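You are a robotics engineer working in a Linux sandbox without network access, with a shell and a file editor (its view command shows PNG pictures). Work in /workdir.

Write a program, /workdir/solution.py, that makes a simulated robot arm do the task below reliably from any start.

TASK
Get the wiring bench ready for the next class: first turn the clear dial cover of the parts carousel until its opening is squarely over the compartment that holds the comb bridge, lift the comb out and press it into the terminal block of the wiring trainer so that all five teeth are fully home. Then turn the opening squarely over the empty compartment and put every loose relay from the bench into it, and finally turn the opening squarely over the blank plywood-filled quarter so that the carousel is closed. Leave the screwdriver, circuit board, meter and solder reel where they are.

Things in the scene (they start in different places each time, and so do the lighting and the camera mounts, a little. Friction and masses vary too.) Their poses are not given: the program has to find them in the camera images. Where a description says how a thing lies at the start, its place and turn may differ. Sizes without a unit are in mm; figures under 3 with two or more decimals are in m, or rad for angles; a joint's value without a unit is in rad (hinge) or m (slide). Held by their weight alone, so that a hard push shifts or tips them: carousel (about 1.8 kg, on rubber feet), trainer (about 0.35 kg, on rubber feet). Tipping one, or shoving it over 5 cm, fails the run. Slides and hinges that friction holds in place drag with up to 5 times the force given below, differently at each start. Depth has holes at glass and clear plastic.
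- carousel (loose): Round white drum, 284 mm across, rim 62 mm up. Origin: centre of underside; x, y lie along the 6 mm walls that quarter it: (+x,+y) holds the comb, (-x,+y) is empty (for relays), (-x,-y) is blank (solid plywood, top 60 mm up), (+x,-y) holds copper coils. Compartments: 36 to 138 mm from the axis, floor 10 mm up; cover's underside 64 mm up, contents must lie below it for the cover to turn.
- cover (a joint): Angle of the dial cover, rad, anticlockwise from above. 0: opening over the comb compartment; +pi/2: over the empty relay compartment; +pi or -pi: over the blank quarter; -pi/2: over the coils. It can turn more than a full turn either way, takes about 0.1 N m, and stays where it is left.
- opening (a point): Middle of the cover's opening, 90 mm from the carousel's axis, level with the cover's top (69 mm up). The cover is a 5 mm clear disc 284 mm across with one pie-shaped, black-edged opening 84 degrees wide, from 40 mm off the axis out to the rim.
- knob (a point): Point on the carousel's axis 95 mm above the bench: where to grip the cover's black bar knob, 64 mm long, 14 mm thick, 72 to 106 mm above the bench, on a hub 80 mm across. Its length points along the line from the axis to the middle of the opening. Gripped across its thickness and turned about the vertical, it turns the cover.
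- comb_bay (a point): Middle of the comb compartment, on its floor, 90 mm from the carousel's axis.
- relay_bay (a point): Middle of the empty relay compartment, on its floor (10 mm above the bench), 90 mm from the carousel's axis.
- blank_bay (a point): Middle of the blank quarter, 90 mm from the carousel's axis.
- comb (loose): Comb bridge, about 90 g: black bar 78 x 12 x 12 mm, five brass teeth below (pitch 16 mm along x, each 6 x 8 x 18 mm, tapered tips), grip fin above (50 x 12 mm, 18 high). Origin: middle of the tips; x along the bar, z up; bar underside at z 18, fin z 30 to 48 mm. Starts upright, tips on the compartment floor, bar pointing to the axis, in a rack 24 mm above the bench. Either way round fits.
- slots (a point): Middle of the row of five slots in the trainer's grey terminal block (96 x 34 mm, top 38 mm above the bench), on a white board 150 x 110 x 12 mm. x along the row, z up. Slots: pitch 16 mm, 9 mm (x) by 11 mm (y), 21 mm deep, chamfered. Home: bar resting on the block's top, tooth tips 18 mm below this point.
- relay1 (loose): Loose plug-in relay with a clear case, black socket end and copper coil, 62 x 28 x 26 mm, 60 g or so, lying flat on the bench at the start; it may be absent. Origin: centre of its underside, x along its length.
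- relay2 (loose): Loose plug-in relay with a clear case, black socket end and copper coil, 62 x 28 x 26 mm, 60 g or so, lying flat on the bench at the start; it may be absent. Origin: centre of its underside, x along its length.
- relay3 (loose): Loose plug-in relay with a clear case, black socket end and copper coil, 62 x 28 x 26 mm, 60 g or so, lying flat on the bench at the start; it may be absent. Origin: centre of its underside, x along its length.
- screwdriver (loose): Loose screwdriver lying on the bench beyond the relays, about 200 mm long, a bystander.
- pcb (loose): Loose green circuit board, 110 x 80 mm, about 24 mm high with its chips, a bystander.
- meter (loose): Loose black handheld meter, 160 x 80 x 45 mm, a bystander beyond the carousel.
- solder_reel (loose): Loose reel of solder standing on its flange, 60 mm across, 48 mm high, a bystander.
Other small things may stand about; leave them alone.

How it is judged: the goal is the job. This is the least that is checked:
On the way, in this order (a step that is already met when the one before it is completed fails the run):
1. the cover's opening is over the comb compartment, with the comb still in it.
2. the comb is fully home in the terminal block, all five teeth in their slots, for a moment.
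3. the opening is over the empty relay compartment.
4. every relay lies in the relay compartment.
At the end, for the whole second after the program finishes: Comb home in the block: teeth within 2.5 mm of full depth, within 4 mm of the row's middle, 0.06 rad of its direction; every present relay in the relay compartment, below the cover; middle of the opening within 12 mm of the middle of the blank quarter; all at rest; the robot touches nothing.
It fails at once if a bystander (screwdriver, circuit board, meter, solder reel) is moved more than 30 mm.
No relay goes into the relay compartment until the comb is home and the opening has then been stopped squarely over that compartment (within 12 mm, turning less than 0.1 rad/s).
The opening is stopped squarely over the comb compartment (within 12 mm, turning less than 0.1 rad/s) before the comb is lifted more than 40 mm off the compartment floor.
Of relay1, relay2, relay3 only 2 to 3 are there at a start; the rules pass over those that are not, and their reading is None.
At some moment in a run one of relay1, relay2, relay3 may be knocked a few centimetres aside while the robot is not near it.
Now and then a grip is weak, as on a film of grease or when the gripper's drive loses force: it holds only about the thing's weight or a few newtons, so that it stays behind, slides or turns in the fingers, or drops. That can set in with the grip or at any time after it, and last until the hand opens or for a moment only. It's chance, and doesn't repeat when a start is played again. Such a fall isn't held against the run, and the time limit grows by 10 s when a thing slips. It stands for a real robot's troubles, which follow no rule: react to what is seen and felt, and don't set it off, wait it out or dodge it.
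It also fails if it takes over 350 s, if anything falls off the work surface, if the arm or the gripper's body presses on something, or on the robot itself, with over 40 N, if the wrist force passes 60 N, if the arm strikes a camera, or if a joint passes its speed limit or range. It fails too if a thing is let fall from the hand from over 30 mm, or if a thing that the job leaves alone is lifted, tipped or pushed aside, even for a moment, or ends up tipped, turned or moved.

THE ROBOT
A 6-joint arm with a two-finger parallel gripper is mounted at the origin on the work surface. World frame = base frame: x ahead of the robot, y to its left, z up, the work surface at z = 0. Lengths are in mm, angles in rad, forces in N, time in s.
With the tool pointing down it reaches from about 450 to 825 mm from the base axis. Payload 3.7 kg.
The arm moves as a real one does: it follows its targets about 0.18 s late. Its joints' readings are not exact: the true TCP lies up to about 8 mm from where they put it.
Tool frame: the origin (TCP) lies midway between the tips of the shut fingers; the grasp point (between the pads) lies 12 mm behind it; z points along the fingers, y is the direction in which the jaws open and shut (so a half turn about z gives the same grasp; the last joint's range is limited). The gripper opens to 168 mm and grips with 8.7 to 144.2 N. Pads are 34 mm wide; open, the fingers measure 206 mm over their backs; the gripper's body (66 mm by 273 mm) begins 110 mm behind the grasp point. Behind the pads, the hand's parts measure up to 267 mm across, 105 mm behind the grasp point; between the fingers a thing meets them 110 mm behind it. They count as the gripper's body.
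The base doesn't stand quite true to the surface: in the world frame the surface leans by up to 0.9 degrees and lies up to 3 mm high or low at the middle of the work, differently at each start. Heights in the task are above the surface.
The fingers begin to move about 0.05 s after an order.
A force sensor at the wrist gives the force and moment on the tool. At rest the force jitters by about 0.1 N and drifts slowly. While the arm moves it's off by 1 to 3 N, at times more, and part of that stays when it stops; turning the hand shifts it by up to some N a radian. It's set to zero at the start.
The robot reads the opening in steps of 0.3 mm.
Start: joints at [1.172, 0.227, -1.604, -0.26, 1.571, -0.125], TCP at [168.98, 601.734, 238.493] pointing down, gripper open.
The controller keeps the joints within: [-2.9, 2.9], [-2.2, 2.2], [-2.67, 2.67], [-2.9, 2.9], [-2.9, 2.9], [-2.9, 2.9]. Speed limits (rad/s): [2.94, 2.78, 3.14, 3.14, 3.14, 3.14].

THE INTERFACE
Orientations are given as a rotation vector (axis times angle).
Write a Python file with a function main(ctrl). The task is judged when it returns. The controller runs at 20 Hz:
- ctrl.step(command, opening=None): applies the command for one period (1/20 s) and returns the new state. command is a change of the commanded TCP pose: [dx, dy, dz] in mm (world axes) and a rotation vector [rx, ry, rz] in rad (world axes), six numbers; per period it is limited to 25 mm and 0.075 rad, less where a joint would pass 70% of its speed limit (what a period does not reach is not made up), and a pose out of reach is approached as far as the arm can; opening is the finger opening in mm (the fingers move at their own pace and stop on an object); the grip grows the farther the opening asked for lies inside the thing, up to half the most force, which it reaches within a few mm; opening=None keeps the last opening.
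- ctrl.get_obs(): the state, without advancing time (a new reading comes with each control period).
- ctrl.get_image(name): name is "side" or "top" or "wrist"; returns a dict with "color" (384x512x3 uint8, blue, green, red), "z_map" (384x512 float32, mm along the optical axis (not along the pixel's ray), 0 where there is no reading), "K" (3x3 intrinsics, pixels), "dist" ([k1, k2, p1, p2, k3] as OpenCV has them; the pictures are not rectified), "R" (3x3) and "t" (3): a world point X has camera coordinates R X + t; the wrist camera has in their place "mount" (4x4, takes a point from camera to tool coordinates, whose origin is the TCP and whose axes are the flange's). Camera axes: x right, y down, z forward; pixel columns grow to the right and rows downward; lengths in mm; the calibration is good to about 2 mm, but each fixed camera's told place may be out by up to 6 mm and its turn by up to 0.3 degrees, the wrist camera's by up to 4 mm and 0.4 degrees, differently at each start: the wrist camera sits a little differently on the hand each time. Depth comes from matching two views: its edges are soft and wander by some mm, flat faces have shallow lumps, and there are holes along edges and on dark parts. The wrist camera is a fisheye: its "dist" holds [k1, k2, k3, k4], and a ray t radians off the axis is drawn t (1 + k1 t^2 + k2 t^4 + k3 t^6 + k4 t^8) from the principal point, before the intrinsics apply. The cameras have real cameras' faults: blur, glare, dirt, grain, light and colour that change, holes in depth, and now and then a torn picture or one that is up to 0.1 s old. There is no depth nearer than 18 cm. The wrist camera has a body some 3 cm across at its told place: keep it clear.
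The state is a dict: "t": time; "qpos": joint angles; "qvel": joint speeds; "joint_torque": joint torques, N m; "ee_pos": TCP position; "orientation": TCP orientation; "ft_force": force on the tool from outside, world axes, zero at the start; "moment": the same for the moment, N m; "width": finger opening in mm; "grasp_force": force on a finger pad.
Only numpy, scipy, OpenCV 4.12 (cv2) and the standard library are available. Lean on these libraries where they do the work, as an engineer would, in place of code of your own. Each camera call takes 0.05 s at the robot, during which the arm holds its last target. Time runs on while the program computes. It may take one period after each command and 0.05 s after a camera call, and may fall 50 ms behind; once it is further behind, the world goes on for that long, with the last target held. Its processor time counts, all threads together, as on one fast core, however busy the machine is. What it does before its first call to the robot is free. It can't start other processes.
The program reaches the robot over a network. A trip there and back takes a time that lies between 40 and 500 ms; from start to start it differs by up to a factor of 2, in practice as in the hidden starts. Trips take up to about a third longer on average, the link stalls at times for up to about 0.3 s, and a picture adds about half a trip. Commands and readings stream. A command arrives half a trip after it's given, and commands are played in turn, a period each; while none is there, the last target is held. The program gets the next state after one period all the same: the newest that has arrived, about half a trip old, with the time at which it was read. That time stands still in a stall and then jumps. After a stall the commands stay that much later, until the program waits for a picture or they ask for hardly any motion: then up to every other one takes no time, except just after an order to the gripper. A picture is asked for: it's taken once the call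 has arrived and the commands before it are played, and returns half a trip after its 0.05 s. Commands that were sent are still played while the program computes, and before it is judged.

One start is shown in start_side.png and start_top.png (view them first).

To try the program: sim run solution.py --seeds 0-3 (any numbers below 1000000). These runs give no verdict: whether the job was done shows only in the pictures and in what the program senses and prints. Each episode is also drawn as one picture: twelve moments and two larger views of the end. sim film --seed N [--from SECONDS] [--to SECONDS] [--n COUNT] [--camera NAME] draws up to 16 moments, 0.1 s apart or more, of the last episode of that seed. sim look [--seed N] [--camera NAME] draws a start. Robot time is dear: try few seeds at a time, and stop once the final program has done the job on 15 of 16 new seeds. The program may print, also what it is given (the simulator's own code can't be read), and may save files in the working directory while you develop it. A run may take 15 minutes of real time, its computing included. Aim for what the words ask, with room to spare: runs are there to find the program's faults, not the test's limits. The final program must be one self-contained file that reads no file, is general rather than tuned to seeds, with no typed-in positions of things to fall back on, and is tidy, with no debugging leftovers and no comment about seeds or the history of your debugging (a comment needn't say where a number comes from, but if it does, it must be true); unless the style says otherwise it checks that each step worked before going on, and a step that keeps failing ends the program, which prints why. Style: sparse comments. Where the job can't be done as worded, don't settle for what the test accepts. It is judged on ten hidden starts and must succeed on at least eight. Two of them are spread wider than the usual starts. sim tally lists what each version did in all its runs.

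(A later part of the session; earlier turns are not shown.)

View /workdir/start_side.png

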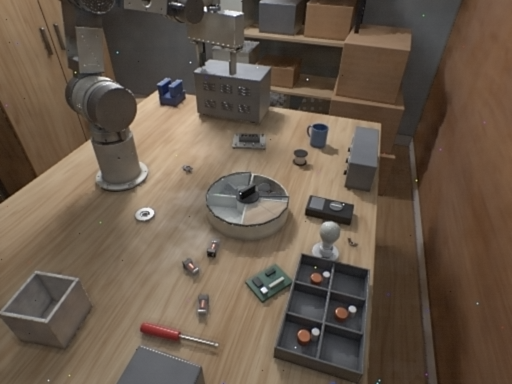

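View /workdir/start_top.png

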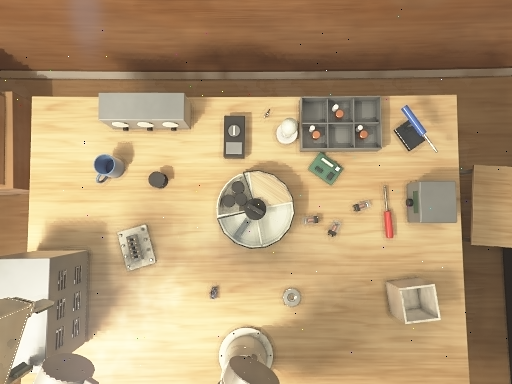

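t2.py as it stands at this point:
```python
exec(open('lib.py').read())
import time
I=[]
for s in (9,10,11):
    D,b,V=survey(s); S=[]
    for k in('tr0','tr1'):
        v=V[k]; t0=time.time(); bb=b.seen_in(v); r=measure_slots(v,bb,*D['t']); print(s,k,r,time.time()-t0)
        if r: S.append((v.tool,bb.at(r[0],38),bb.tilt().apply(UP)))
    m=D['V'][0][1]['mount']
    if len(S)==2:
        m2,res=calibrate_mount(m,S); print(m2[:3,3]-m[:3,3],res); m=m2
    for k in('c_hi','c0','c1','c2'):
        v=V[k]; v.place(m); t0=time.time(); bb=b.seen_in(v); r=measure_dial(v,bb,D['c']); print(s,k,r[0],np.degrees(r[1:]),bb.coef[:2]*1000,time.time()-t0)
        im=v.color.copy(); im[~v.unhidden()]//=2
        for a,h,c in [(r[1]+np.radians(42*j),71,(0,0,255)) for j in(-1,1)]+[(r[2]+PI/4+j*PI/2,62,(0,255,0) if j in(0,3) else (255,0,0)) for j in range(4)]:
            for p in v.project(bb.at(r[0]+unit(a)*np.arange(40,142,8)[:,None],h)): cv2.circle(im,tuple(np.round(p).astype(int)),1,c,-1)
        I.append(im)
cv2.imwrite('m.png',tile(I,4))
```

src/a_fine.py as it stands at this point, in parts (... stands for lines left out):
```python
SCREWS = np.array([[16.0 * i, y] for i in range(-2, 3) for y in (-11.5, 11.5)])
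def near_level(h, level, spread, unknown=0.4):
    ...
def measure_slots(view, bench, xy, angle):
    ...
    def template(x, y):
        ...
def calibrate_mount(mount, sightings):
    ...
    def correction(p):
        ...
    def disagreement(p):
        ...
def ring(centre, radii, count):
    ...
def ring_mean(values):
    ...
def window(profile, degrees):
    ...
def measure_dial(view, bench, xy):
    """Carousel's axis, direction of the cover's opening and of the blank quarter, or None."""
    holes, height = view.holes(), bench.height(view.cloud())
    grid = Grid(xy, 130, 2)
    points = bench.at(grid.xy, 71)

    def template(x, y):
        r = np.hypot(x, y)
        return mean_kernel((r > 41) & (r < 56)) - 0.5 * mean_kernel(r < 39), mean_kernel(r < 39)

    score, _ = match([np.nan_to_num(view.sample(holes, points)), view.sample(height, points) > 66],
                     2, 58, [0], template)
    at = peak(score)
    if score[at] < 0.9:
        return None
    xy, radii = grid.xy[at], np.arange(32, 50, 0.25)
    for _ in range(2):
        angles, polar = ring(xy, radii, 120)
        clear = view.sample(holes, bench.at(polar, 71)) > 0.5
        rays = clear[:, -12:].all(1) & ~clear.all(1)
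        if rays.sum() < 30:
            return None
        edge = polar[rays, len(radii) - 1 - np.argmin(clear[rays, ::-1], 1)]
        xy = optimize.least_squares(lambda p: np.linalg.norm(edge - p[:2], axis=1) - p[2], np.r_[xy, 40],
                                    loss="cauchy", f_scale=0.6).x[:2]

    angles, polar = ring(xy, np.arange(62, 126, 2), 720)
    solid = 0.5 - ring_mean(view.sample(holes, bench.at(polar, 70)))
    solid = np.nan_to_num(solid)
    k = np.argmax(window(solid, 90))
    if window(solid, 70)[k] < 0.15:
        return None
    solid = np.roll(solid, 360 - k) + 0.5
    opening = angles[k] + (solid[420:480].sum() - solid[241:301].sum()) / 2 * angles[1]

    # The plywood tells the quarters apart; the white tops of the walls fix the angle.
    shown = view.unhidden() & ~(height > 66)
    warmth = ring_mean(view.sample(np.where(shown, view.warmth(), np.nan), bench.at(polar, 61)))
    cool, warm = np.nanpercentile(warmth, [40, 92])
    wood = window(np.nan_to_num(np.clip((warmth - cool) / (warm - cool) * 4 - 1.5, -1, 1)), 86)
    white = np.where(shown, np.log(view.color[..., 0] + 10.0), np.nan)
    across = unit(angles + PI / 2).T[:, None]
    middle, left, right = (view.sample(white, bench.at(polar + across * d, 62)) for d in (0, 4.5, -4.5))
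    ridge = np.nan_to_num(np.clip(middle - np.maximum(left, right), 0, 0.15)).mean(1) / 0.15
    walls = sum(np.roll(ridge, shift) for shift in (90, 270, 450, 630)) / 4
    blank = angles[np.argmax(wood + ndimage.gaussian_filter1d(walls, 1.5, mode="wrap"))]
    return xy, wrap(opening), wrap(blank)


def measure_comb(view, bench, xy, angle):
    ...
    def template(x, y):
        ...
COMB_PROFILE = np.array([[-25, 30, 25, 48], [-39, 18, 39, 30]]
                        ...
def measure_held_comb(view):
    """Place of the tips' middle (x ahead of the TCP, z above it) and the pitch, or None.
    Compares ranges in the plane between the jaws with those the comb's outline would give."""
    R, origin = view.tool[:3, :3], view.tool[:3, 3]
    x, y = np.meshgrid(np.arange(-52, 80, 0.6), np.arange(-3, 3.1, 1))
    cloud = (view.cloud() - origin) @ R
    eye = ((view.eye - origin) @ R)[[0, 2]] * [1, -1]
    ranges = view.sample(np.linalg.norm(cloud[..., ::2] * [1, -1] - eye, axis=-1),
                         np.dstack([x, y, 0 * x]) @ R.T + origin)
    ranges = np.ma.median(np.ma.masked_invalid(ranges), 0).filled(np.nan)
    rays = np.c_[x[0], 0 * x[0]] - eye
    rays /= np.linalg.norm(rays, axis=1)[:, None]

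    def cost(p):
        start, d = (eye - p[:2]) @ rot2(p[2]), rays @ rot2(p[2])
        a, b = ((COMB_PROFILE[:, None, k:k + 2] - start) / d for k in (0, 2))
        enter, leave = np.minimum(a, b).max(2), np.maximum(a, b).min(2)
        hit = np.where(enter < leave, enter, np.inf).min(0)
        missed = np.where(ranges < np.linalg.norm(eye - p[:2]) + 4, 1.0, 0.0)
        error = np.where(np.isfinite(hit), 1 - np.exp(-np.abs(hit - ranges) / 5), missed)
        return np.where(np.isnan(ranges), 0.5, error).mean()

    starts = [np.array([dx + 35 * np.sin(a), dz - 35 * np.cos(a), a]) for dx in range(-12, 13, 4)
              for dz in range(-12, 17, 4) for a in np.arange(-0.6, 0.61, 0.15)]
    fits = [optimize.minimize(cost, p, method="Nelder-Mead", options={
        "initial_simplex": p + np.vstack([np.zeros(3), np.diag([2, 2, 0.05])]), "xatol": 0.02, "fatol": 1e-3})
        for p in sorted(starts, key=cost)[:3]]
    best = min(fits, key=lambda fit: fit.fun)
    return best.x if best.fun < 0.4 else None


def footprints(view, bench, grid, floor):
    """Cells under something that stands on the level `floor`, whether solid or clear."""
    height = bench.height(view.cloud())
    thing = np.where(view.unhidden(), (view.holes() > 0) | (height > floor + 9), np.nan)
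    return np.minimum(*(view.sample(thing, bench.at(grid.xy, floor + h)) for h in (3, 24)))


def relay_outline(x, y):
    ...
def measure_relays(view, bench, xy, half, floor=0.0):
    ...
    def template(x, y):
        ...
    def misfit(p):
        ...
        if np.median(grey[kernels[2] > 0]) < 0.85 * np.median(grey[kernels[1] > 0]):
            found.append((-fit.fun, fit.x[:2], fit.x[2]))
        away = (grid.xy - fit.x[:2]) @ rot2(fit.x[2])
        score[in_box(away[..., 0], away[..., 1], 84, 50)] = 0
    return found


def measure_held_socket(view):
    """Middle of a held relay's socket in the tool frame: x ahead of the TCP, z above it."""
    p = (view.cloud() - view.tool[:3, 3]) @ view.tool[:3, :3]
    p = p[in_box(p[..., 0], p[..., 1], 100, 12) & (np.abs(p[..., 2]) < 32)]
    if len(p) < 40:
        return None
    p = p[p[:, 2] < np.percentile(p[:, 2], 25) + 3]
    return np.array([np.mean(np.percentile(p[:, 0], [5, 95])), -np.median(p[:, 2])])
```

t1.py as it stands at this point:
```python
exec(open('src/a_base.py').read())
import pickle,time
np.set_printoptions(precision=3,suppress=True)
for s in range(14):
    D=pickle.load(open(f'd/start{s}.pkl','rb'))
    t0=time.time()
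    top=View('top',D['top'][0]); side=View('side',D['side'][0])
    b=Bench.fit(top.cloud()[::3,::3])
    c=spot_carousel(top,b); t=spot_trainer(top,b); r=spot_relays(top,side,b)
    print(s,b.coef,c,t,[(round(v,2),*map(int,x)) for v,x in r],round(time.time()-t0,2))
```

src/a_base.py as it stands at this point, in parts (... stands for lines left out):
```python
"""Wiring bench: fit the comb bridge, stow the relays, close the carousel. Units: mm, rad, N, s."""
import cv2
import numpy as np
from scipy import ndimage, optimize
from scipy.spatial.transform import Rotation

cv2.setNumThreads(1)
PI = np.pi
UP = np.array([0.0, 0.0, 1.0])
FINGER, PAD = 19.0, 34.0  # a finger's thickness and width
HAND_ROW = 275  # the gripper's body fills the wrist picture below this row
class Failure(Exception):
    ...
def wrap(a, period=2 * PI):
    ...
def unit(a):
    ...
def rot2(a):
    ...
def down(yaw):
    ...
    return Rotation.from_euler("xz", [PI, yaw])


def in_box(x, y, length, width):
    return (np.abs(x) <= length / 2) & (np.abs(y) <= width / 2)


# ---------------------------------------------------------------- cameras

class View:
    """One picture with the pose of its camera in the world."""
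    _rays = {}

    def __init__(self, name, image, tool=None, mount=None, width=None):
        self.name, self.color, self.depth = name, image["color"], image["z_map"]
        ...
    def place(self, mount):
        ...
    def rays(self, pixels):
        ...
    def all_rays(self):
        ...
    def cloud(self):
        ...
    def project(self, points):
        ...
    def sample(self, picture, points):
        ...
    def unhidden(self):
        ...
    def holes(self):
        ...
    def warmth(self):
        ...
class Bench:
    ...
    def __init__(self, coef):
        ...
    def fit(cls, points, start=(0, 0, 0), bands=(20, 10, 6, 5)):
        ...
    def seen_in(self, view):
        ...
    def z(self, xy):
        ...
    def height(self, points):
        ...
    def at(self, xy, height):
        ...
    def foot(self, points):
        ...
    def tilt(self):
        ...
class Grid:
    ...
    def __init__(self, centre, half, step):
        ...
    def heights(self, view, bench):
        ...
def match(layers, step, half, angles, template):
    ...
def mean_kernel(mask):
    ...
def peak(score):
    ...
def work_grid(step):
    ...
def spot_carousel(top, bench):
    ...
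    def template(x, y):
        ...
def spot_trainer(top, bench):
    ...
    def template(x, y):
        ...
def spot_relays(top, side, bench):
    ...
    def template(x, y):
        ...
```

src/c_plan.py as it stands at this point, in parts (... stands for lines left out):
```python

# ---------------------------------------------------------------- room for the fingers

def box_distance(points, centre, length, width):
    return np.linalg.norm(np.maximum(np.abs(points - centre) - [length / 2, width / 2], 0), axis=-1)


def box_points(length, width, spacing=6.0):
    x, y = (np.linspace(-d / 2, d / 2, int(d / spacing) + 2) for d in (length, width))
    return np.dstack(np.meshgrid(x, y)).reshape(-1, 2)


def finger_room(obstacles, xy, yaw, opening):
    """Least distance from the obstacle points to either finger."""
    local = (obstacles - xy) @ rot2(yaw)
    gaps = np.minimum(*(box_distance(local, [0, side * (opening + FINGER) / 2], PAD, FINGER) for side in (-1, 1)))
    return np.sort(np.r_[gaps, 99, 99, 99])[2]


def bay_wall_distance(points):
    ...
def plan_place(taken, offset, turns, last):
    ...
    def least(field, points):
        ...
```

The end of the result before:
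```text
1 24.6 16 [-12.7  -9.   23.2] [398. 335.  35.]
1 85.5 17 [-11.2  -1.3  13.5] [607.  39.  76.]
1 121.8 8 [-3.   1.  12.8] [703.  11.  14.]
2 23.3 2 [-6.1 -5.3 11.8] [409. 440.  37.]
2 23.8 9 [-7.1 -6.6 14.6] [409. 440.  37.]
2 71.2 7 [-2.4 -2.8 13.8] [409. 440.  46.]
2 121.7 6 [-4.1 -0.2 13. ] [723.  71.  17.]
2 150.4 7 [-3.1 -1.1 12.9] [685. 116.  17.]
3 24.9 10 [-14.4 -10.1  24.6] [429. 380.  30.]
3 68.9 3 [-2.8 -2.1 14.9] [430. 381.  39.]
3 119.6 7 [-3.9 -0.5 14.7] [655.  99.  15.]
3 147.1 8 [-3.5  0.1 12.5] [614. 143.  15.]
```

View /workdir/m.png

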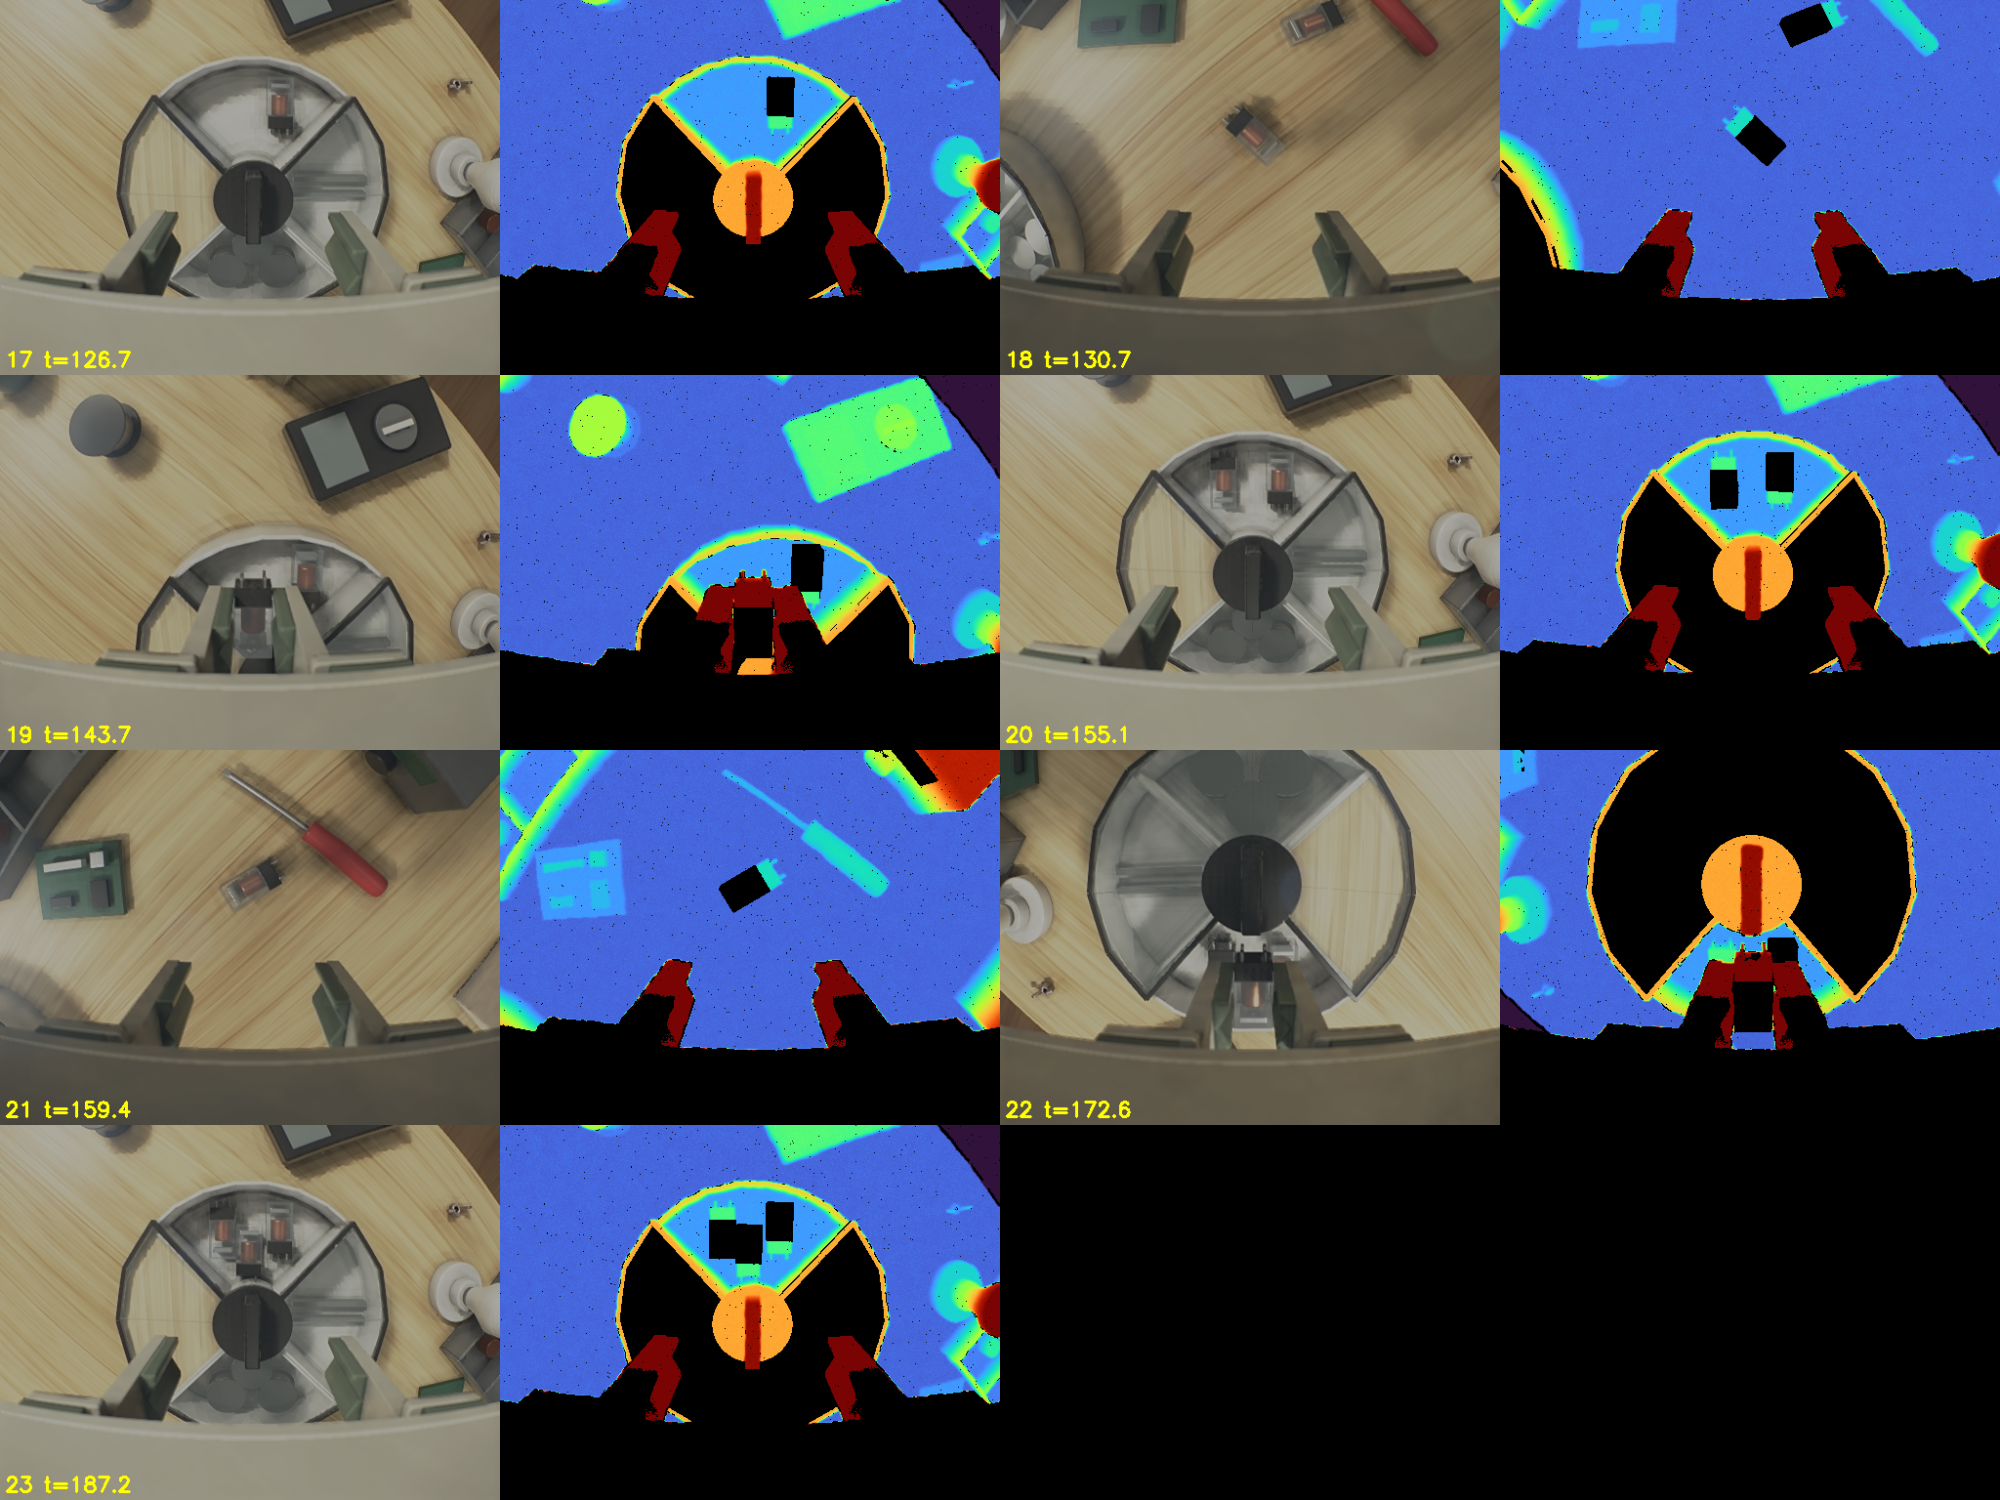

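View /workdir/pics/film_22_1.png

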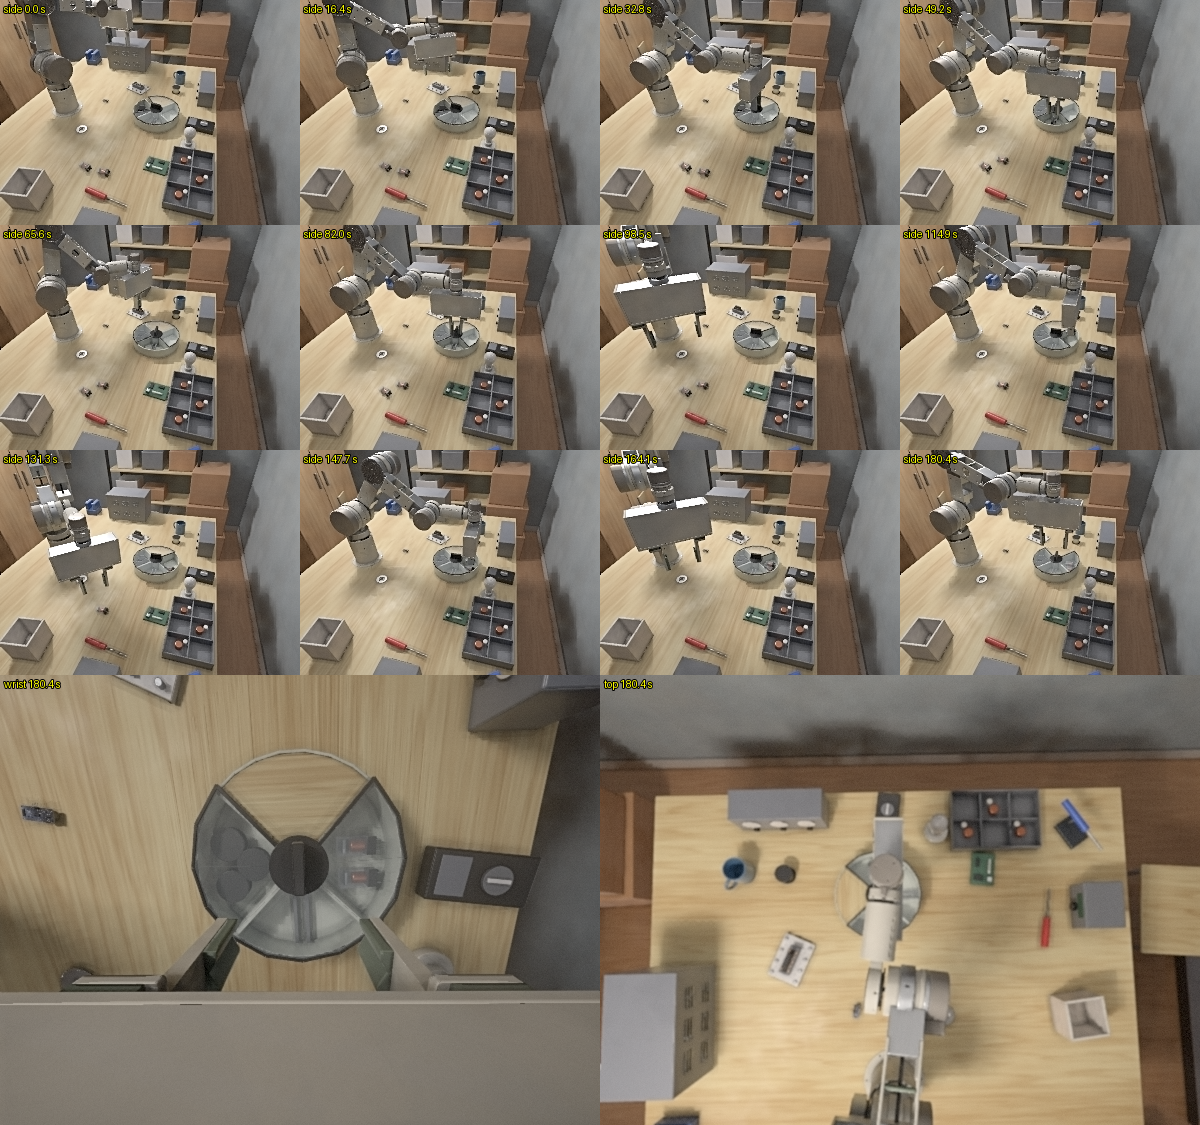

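```bash
cd /workdir; python3 - <<'E'
s=open('src/a_fine.py').read()
i=s.index("    solid = 0.5 - ring_mean"); j=s.index("    # The plywood tells")
s=s[:i]+'''    edging = np.where(view.unhidden(), (height > 68) & (height < 75), np.nan)
    edges = np.nan_to_num(ring_mean(view.sample(edging, bench.at(polar, 71))))
    edges = ndimage.gaussian_filter1d(edges, 3, mode="wrap")
    both = np.sqrt(np.roll(edges, 87) * np.roll(edges, -87))
    if both.max() < 0.3:
        return None
    opening = angles[np.argmax(both)]

'''+s[j:]
open('src/a_fine.py','w').write(s)
E
python3 t2.py | grep ' c' | cut -c1-60; python3 - <<'E'
exec(open('lib.py').read())
I=[]
for s,idx in((2,(18,23)),(3,(18,23)),(1,(17,))):
    V,L=load(s)
    for v in V:
        if v.name=='wrist' and v.width>105 and v.width<115:
            r=measure_dial(v,v.b,v.job['axis']); print(s,round(v.t),r and (r[0],np.degrees(r[1:]),np.degrees(wrap(r[1]-r[2]))))
    for i in idx:
        v=V[i]; fl=10 if v.width>100 else 0
        R=measure_relays(v,v.b,v.tool[:2,3]+v.tool[:2,0]*70,80,fl)
        if not R: continue
        _,c,a=R[0]; col=v.color.astype(np.float32); red=(col[...,2]-col[...,1])/(col.sum(2)+30)
        I.append(gridl(ortho(v,v.b,c,50,0.25,fl+20,a=a),0.25)); I.append(gridl(ortho(v,v.b,c,50,0.25,fl+20,cv2.applyColorMap(np.clip(red*1200+30,0,255).astype(np.uint8),cv2.COLORMAP_TURBO),a=a),0.25))
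cv2.imwrite('m.png',tile(I,4))
E
```

View /workdir/m.png

```text
9 c_hi [611.012  -9.856] [ -22.5 -123.5] [-20.988   2.889] 0
9 c0 [611.49  -10.071] [ -22.5 -123.5] [-21.736   3.066] 0.0
9 c1 [611.212  -9.995] [ -22.5 -123.5] [-20.916   2.939] 0.0
9 c2 [611.47  -10.123] [ -23.  -123.5] [-21.183   2.395] 0.0
10 c_hi [463.344 -20.17 ] [111.   83.5] [-19.696  14.989] 0.
10 c0 [463.06 -20.41] [110.5  84. ] [-21.026  15.516] 0.0935
2 29 (array([628.891,  31.422]), array([170.5, 130. ]), np.float64(40.49999999999997))
2 44 (array([629.178,  32.053]), array([-50., 130.]), np.float64(-179.99999999999994))
2 80 (array([628.72 ,  31.388]), array([-50., 130.]), np.float64(-179.99999999999994))
2 92 (array([628.916,  31.887]), array([ 39.5, 130. ]), np.float64(-90.50000000000001))
2 94 (array([628.16 ,  31.582]), array([ 39.5, 130. ]), np.float64(-90.50000000000001))
2 127 (array([628.476,  31.139]), array([ 39.5, 130. ]), np.float64(-90.50000000000001))
2 155 (array([628.609,  31.029]), array([ 39.5, 130. ]), np.float64(-90.50000000000001))
2 187 (array([628.49 ,  31.292]), array([ 39.5, 130. ]), np.float64(-90.50000000000001))
2 190 (array([628.991,  31.655]), array([ 39.5, 130. ]), np.float64(-90.50000000000001))
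2 193 (array([628.439,  31.7  ]), array([ 39.5, 130. ]), np.float64(-90.50000000000001))
2 196 (array([628.629,  31.815]), array([ 39.5, 130. ]), np.float64(-90.50000000000001))
2 198 (array([628.834,  31.981]), array([ 40., 130.]), np.float64(-90.0))
3 30 (array([562.861,  55.403]), array([-119.5,  132. ]), np.float64(108.49999999999997))
3 44 (array([562.326,  55.719]), array([-48., 132.]), np.float64(179.9999999999999))
3 77 (array([562.56 ,  55.092]), array([-48., 132.]), np.float64(179.9999999999999))
3 89 (array([562.555,  55.824]), array([ 42. , 132.5]), np.float64(-90.5))
3 91 (array([562.009,  55.359]), array([ 42. , 132.5]), np.float64(-90.5))
3 124 (array([562.308,  54.98 ]), array([ 42. , 132.5]), np.float64(-90.5))
3 152 (array([562.38 ,  55.029]), array([ 42. , 132.5]), np.float64(-90.5))
3 184 (array([562.417,  55.231]), array([ 42. , 132.5]), np.float64(-90.5))
3 187 (array([562.533,  55.776]), array([ 42. , 132.5]), np.float64(-90.5))
3 190 (array([562.249,  55.561]), array([ 41.5, 132.5]), np.float64(-90.99999999999999))
3 193 (array([562.431,  55.849]), array([ 41.5, 132.5]), np.float64(-90.99999999999999))
3 196 (array([562.577,  56.   ]), array([ 42. , 132.5]), np.float64(-90.5))
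1 29 (array([605.102,  39.561]), array([167.5,  91. ]), np.float64(76.49999999999997))
1 43 (array([605.195,  40.468]), array([-89.,  91.]), np.float64(-180.0))
1 79 (array([605.014,  39.64 ]), array([-89.,  91.]), np.float64(-180.0))
1 91 (array([604.907,  40.34 ]), array([ 1., 91.]), np.float64(-90.0))
1 93 (array([604.088,  39.967]), array([ 1., 91.]), np.float64(-90.0))
1 127 (array([604.512,  39.911]), array([ 1., 91.]), np.float64(-90.0))
1 156 (array([604.606,  39.77 ]), array([ 1., 91.]), np.float64(-90.0))
1 167 (array([604.691,  41.253]), array([ 1., 91.]), np.float64(-90.0))
1 179 (array([604.752,  40.993]), array([90.5, 90.5]), np.float64(0.0))
Traceback (most recent call last):
  File "/workdir/t2.py", line 13, in <module>
    v=V[k]; v.place(m); t0=time.time(); bb=b.seen_in(v); r=measure_dial(v,bb,D['c']); print(s,k,r[0],np.degrees(r[1:]),bb.coef[:2]*1000,time.time()-t0)
                                                                                                ~^^^
TypeError: 'NoneType' object is not subscriptable
```

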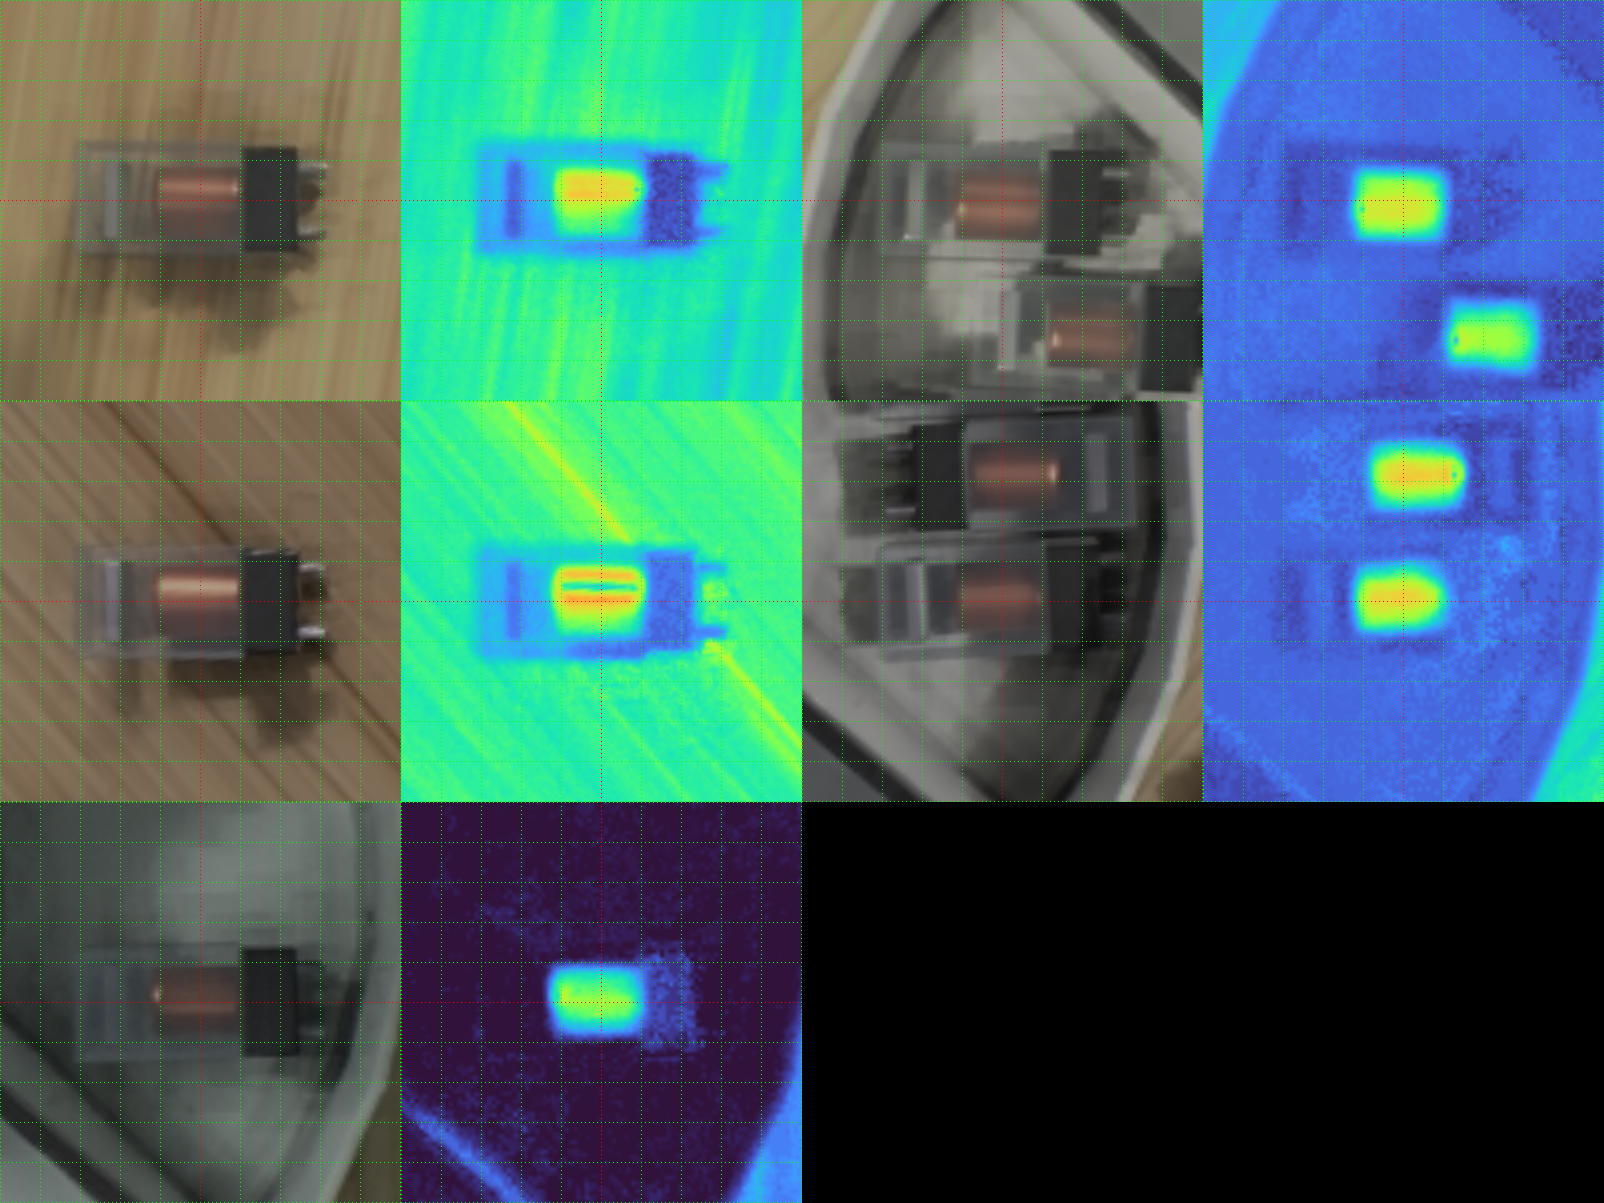

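```bash
cd /workdir; python3 - <<'E'
s=open('src/a_fine.py').read()
i=s.index("def footprints("); j=s.index("def measure_held_socket")
s=s[:i]+'''Relay = namedtuple("Relay", "xy angle middle top")  # angle points to the socket; heights of middle and top


def measure_relays(view, bench):
    """Every relay in the picture: a copper coil in a depth hole with a black socket next to it."""
    colour = view.color.astype(np.float32)
    red = cv2.GaussianBlur((colour[..., 2] - colour[..., 1]) / (colour.sum(2) + 30), (0, 0), 1)
    red -= ndimage.grey_opening(red, 27)
    holes, cloud = view.holes(), view.cloud()
    height = np.where(view.unhidden(), bench.height(cloud), np.nan)
    labels, count = ndimage.label(ndimage.binary_opening((red > 0.05) & (holes > 0), np.ones((3, 3))))
    sizes = np.bincount(labels.ravel())[1:]
    blobs = [k + 1 for k in np.argsort(-sizes)[:12] if 25 < sizes[k] < 1500]
    socket = box_points(10, 22, 4) + [17, 0]
    beside = np.array([[x, y] for x in (14, 20) for y in (-19, 19)] + [[x, 0] for x in (0, -8, 34, 37)])
    angles, floors = np.arange(0, 2 * PI, PI / 18), np.arange(0, 80, 4)
    spun = np.array([np.vstack([socket, beside]) @ rot2(a).T for a in angles])
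    grey = colour.mean(2)
    found = []
    for row, column in ndimage.center_of_mass(labels > 0, labels, blobs):
        ray = view.R @ view.rays([column, row])[0]
        above = bench.height(view.eye)
        guesses = []
        for floor in floors:
            xy = bench.foot(view.eye + ray * (above - floor - 15) / (above - bench.height(view.eye + ray)))
            points = bench.at(spun + xy, floor + 26)
            level = near_level(view.sample(height, points), floor + 26, 6, 0.1)
            dark = view.sample(grey, points) < 0.8 * grey[round(row), round(column)]
            score = (level * (0.4 + 0.6 * dark))[:, :len(socket)].mean(1) - 0.6 * level[:, len(socket):].mean(1)
            guesses.append((score.max(), floor, angles[np.argmax(score)], *xy))
        score, floor, angle, *xy = max(guesses)
        if score < 0.3 or any(np.linalg.norm(xy - other.xy) < 16 for other in found):
            continue
        xy, angle = refine_relay(view, bench, (holes, height, red), np.array(xy), angle, floor)
        local = (bench.foot(cloud) - xy) @ rot2(angle) - [17, 0]
        face = in_box(local[..., 0], local[..., 1], 8, 20) & (np.abs(height - floor - 26) < 8)
        if face.sum() >= 12:
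            slope, level = np.polyfit(local[face, 0], height[face], 1)
            slope = slope if abs(slope) > 0.2 else 0.0
            found.append(Relay(xy, angle, level - 17 * slope - 13 * np.hypot(1, slope),
                               level + max(7 * slope, -44 * slope)))
    return found


def refine_relay(view, bench, pictures, xy, angle, floor):
    """Fit the outline, the socket and the coil of a relay that lies on the level `floor`."""
    holes, height, red = pictures
    grid = Grid(xy, 64, 1.5)
    thing = (holes > 0) | (height > floor + 9)
    layers = [cv2.GaussianBlur(np.nan_to_num(layer), (0, 0), 0.8) for layer in (
        np.minimum(*(view.sample(thing, bench.at(grid.xy, floor + h)) for h in (3, 24))),
        view.sample(near_level(height, floor + 26, 7, 0.1), bench.at(grid.xy, floor + 26)),
        view.sample(np.clip(red / 0.08, 0, 1), bench.at(grid.xy, floor + 15)))]
    local = Grid((0, 0), 38, 1).xy.reshape(-1, 2) + 0.5
    terms = []
    for middle, length, width, weight in ((-3.5, 55, 28, 1.0), (17, 14, 26, 0.5), (0, 21, 16, 0.3)):
        inner, outer = (in_box(local[:, 0] - middle, local[:, 1], length + d, width + d) for d in (0, 6))
        terms.append((local[outer], weight * (mean_kernel(inner) - mean_kernel(outer & ~inner))[outer]))

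    def misfit(p):
        return -sum(ndimage.map_coordinates(
            layer, ((points @ rot2(p[2]).T + p[:2] - grid.corner) / grid.step)[:, ::-1].T, order=1) @ kernel
            for layer, (points, kernel) in zip(layers, terms))

    p = simplex_search(misfit, np.r_[xy, angle], [2, 2, 0.12]).x
    return p[:2], p[2]


'''+s[j:]
s=s.replace('''    fits = [optimize.minimize(cost, p, method="Nelder-Mead", options={
        "initial_simplex": p + np.vstack([np.zeros(3), np.diag([2, 2, 0.05])]), "xatol": 0.02, "fatol": 1e-3})
        for p in sorted(starts, key=cost)[:3]]
''','''    fits = [simplex_search(cost, p, [2, 2, 0.05]) for p in sorted(starts, key=cost)[:3]]
''')
open('src/a_fine.py','w').write(s)
s=open('src/a_base.py').read()
s=s.replace("import cv2\n","from collections import namedtuple\n\nimport cv2\n")
p=open('src/c_plan.py').read()
i=p.index("def box_distance"); j=p.index("def finger_room")
s=s.replace("\n# ---------------------------------------------------------------- cameras","\n"+p[i:j]+'''def simplex_search(cost, start, steps):
    simplex = start + np.vstack([np.zeros(len(start)), np.diag(steps)])
    return optimize.minimize(cost, start, method="Nelder-Mead",
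                             options={"initial_simplex": simplex, "xatol": 0.02, "fatol": 1e-3})


# ---------------------------------------------------------------- cameras''')
open('src/c_plan.py','w').write(p[:i]+p[j:])
open('src/a_base.py','w').write(s)
E
cat > t4.py <<'E'
exec(open('lib.py').read())
import time,sys
def drawrelays(v,bb,R):
    im=v.color.copy()
    for r in R:
        for x0,x1,col in((-31,10,(0,255,0)),(10,24,(0,0,255))):
            q=np.array([[x0,-14],[x1,-14],[x1,14],[x0,14]])@rot2(r.angle).T+r.xy
            cv2.polylines(im,[np.round(v.project(bb.at(q,r.middle+13))*8).astype(np.int32)],True,col,1,cv2.LINE_AA,3)
    return im
if __name__=='__main__':
    I=[]
    for s in map(int,sys.argv[1:]):
        V,L=load(s)
        for i,v in enumerate(V):
            if v.name!='wrist' or v.width<40: continue
            t0=time.time(); R=measure_relays(v,v.b)
            if R: print(s,i,round(time.time()-t0,2),[(*r.xy.round(1).tolist(),round(float(np.degrees(r.angle)),1),round(float(r.middle),1),round(float(r.top),1)) for r in R]); I.append(drawrelays(v,v.b,R))
    cv2.imwrite('m.png',tile(I[-16:],4))
E
python3 t4.py 1 2 3
```

View /workdir/m.png

```text
1 3 0.13 [(536.8, 57.7, 227.9, 27.5, 40.5)]
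1 12 0.14 [(424.1, -357.7, -3.5, 12.0, 25.0)]
1 13 0.11 [(812.3, -265.0, 291.7, 23.0, 48.0)]
1 14 0.18 [(425.7, -350.8, 359.2, 12.3, 25.3), (362.7, -405.4, 343.5, 12.1, 25.1)]
1 15 0.15 [(362.2, -405.8, 343.3, 12.1, 25.1), (425.7, -351.3, -0.9, 11.9, 24.9)]
1 17 0.09 [(696.9, 12.7, 0.7, 22.4, 35.4)]
1 18 0.11 [(425.0, -352.0, -1.9, 11.8, 24.8)]
1 20 0.16 [(693.4, 60.8, 361.2, 22.1, 35.1), (697.3, 12.1, 1.7, 22.5, 35.5)]
1 22 0.16 [(693.3, 62.2, 0.1, 22.3, 35.3), (697.0, 13.9, 0.8, 22.2, 35.2)]
2 8 0.09 [(506.0, -114.8, 237.7, 12.0, 25.0)]
2 11 0.1 [(495.6, -315.4, 7.2, 12.1, 25.1)]
2 14 0.21 [(548.6, -430.8, 255.9, 12.3, 25.3), (499.6, -312.1, 7.9, 11.6, 24.6), (508.9, -110.6, 234.2, 12.1, 25.1)]
2 15 0.17 [(507.6, -112.8, 235.8, 12.0, 25.0), (498.1, -313.7, 8.1, 11.9, 24.9)]
2 17 0.11 [(717.5, 68.0, 219.7, 22.3, 35.3)]
2 18 0.17 [(548.8, -431.4, 255.6, 12.1, 25.1), (499.8, -312.9, 7.6, 11.9, 24.9)]
2 20 0.14 [(680.3, 114.8, 40.4, 22.3, 35.3), (717.4, 68.0, 219.8, 22.5, 35.5)]
2 21 0.09 [(549.3, -431.5, 256.6, 12.2, 25.2)]
2 23 0.19 [(717.6, 68.0, 219.9, 22.5, 35.5), (679.3, 116.2, 37.4, 22.5, 35.5), (677.8, 77.3, 218.0, 22.5, 35.5)]
2 24 0.2 [(717.7, 68.4, 220.5, 22.6, 35.6), (680.2, 116.7, 36.0, 22.4, 35.4), (678.4, 77.8, 218.1, 22.6, 35.6)]
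2 25 0.21 [(717.3, 68.6, 220.1, 22.3, 35.3), (679.1, 116.5, 36.5, 21.9, 34.9), (678.9, 78.5, 218.6, 22.3, 35.3)]
2 26 0.22 [(717.5, 68.7, 220.0, 22.3, 35.3), (679.2, 116.5, 35.3, 22.3, 35.3), (678.1, 78.3, 218.1, 22.5, 35.5)]
2 27 0.23 [(717.8, 68.6, 220.1, 22.6, 35.6), (679.9, 117.1, 37.8, 22.0, 35.0), (678.2, 78.2, 218.2, 22.4, 35.4)]
3 7 0.11 [(486.1, -247.0, 319.2, 11.9, 24.9)]
3 8 0.1 [(485.8, -247.3, 317.6, 11.9, 24.9)]
3 11 0.15 [(484.8, -247.4, 314.5, 11.9, 24.9), (394.8, -294.8, 0.0, 12.0, 25.0)]
3 14 0.21 [(489.1, -243.5, 318.9, 11.8, 24.8), (492.4, -422.5, 284.0, 12.0, 25.0), (399.0, -290.7, 362.1, 12.0, 25.0)]
3 15 0.1 [(492.3, -423.2, 284.4, 12.1, 25.1)]
3 17 0.1 [(651.3, 97.4, 41.9, 22.5, 35.5)]
3 18 0.16 [(397.8, -292.2, 3.6, 12.0, 25.0), (487.7, -244.3, 319.4, 11.9, 24.9)]
3 20 0.14 [(610.2, 141.7, 43.3, 22.3, 35.3), (651.3, 97.3, 42.5, 22.5, 35.5)]
3 21 0.09 [(398.6, -291.3, 1.9, 12.1, 25.1)]
3 23 0.21 [(632.5, 122.2, 221.0, 22.4, 35.4), (609.7, 142.3, 43.2, 22.3, 35.3), (651.6, 97.0, 41.9, 22.5, 35.5)]
3 24 0.2 [(652.1, 97.6, 42.1, 22.3, 35.3), (610.3, 143.0, 43.2, 22.3, 35.3), (632.7, 122.4, 222.3, 22.2, 35.2)]
3 25 0.23 [(609.8, 142.9, 42.7, 22.4, 35.4), (651.8, 97.7, 41.2, 22.3, 35.3), (632.4, 122.1, 222.0, 22.5, 35.5)]
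3 26 0.21 [(651.8, 98.1, 42.2, 22.6, 35.6), (609.8, 142.7, 42.6, 22.5, 35.5), (632.6, 122.8, 221.5, 22.2, 35.2)]
3 27 0.2 [(610.4, 143.2, 43.8, 22.3, 35.3), (652.1, 97.9, 41.4, 22.7, 35.7), (632.8, 122.5, 222.3, 22.3, 35.3)]
```

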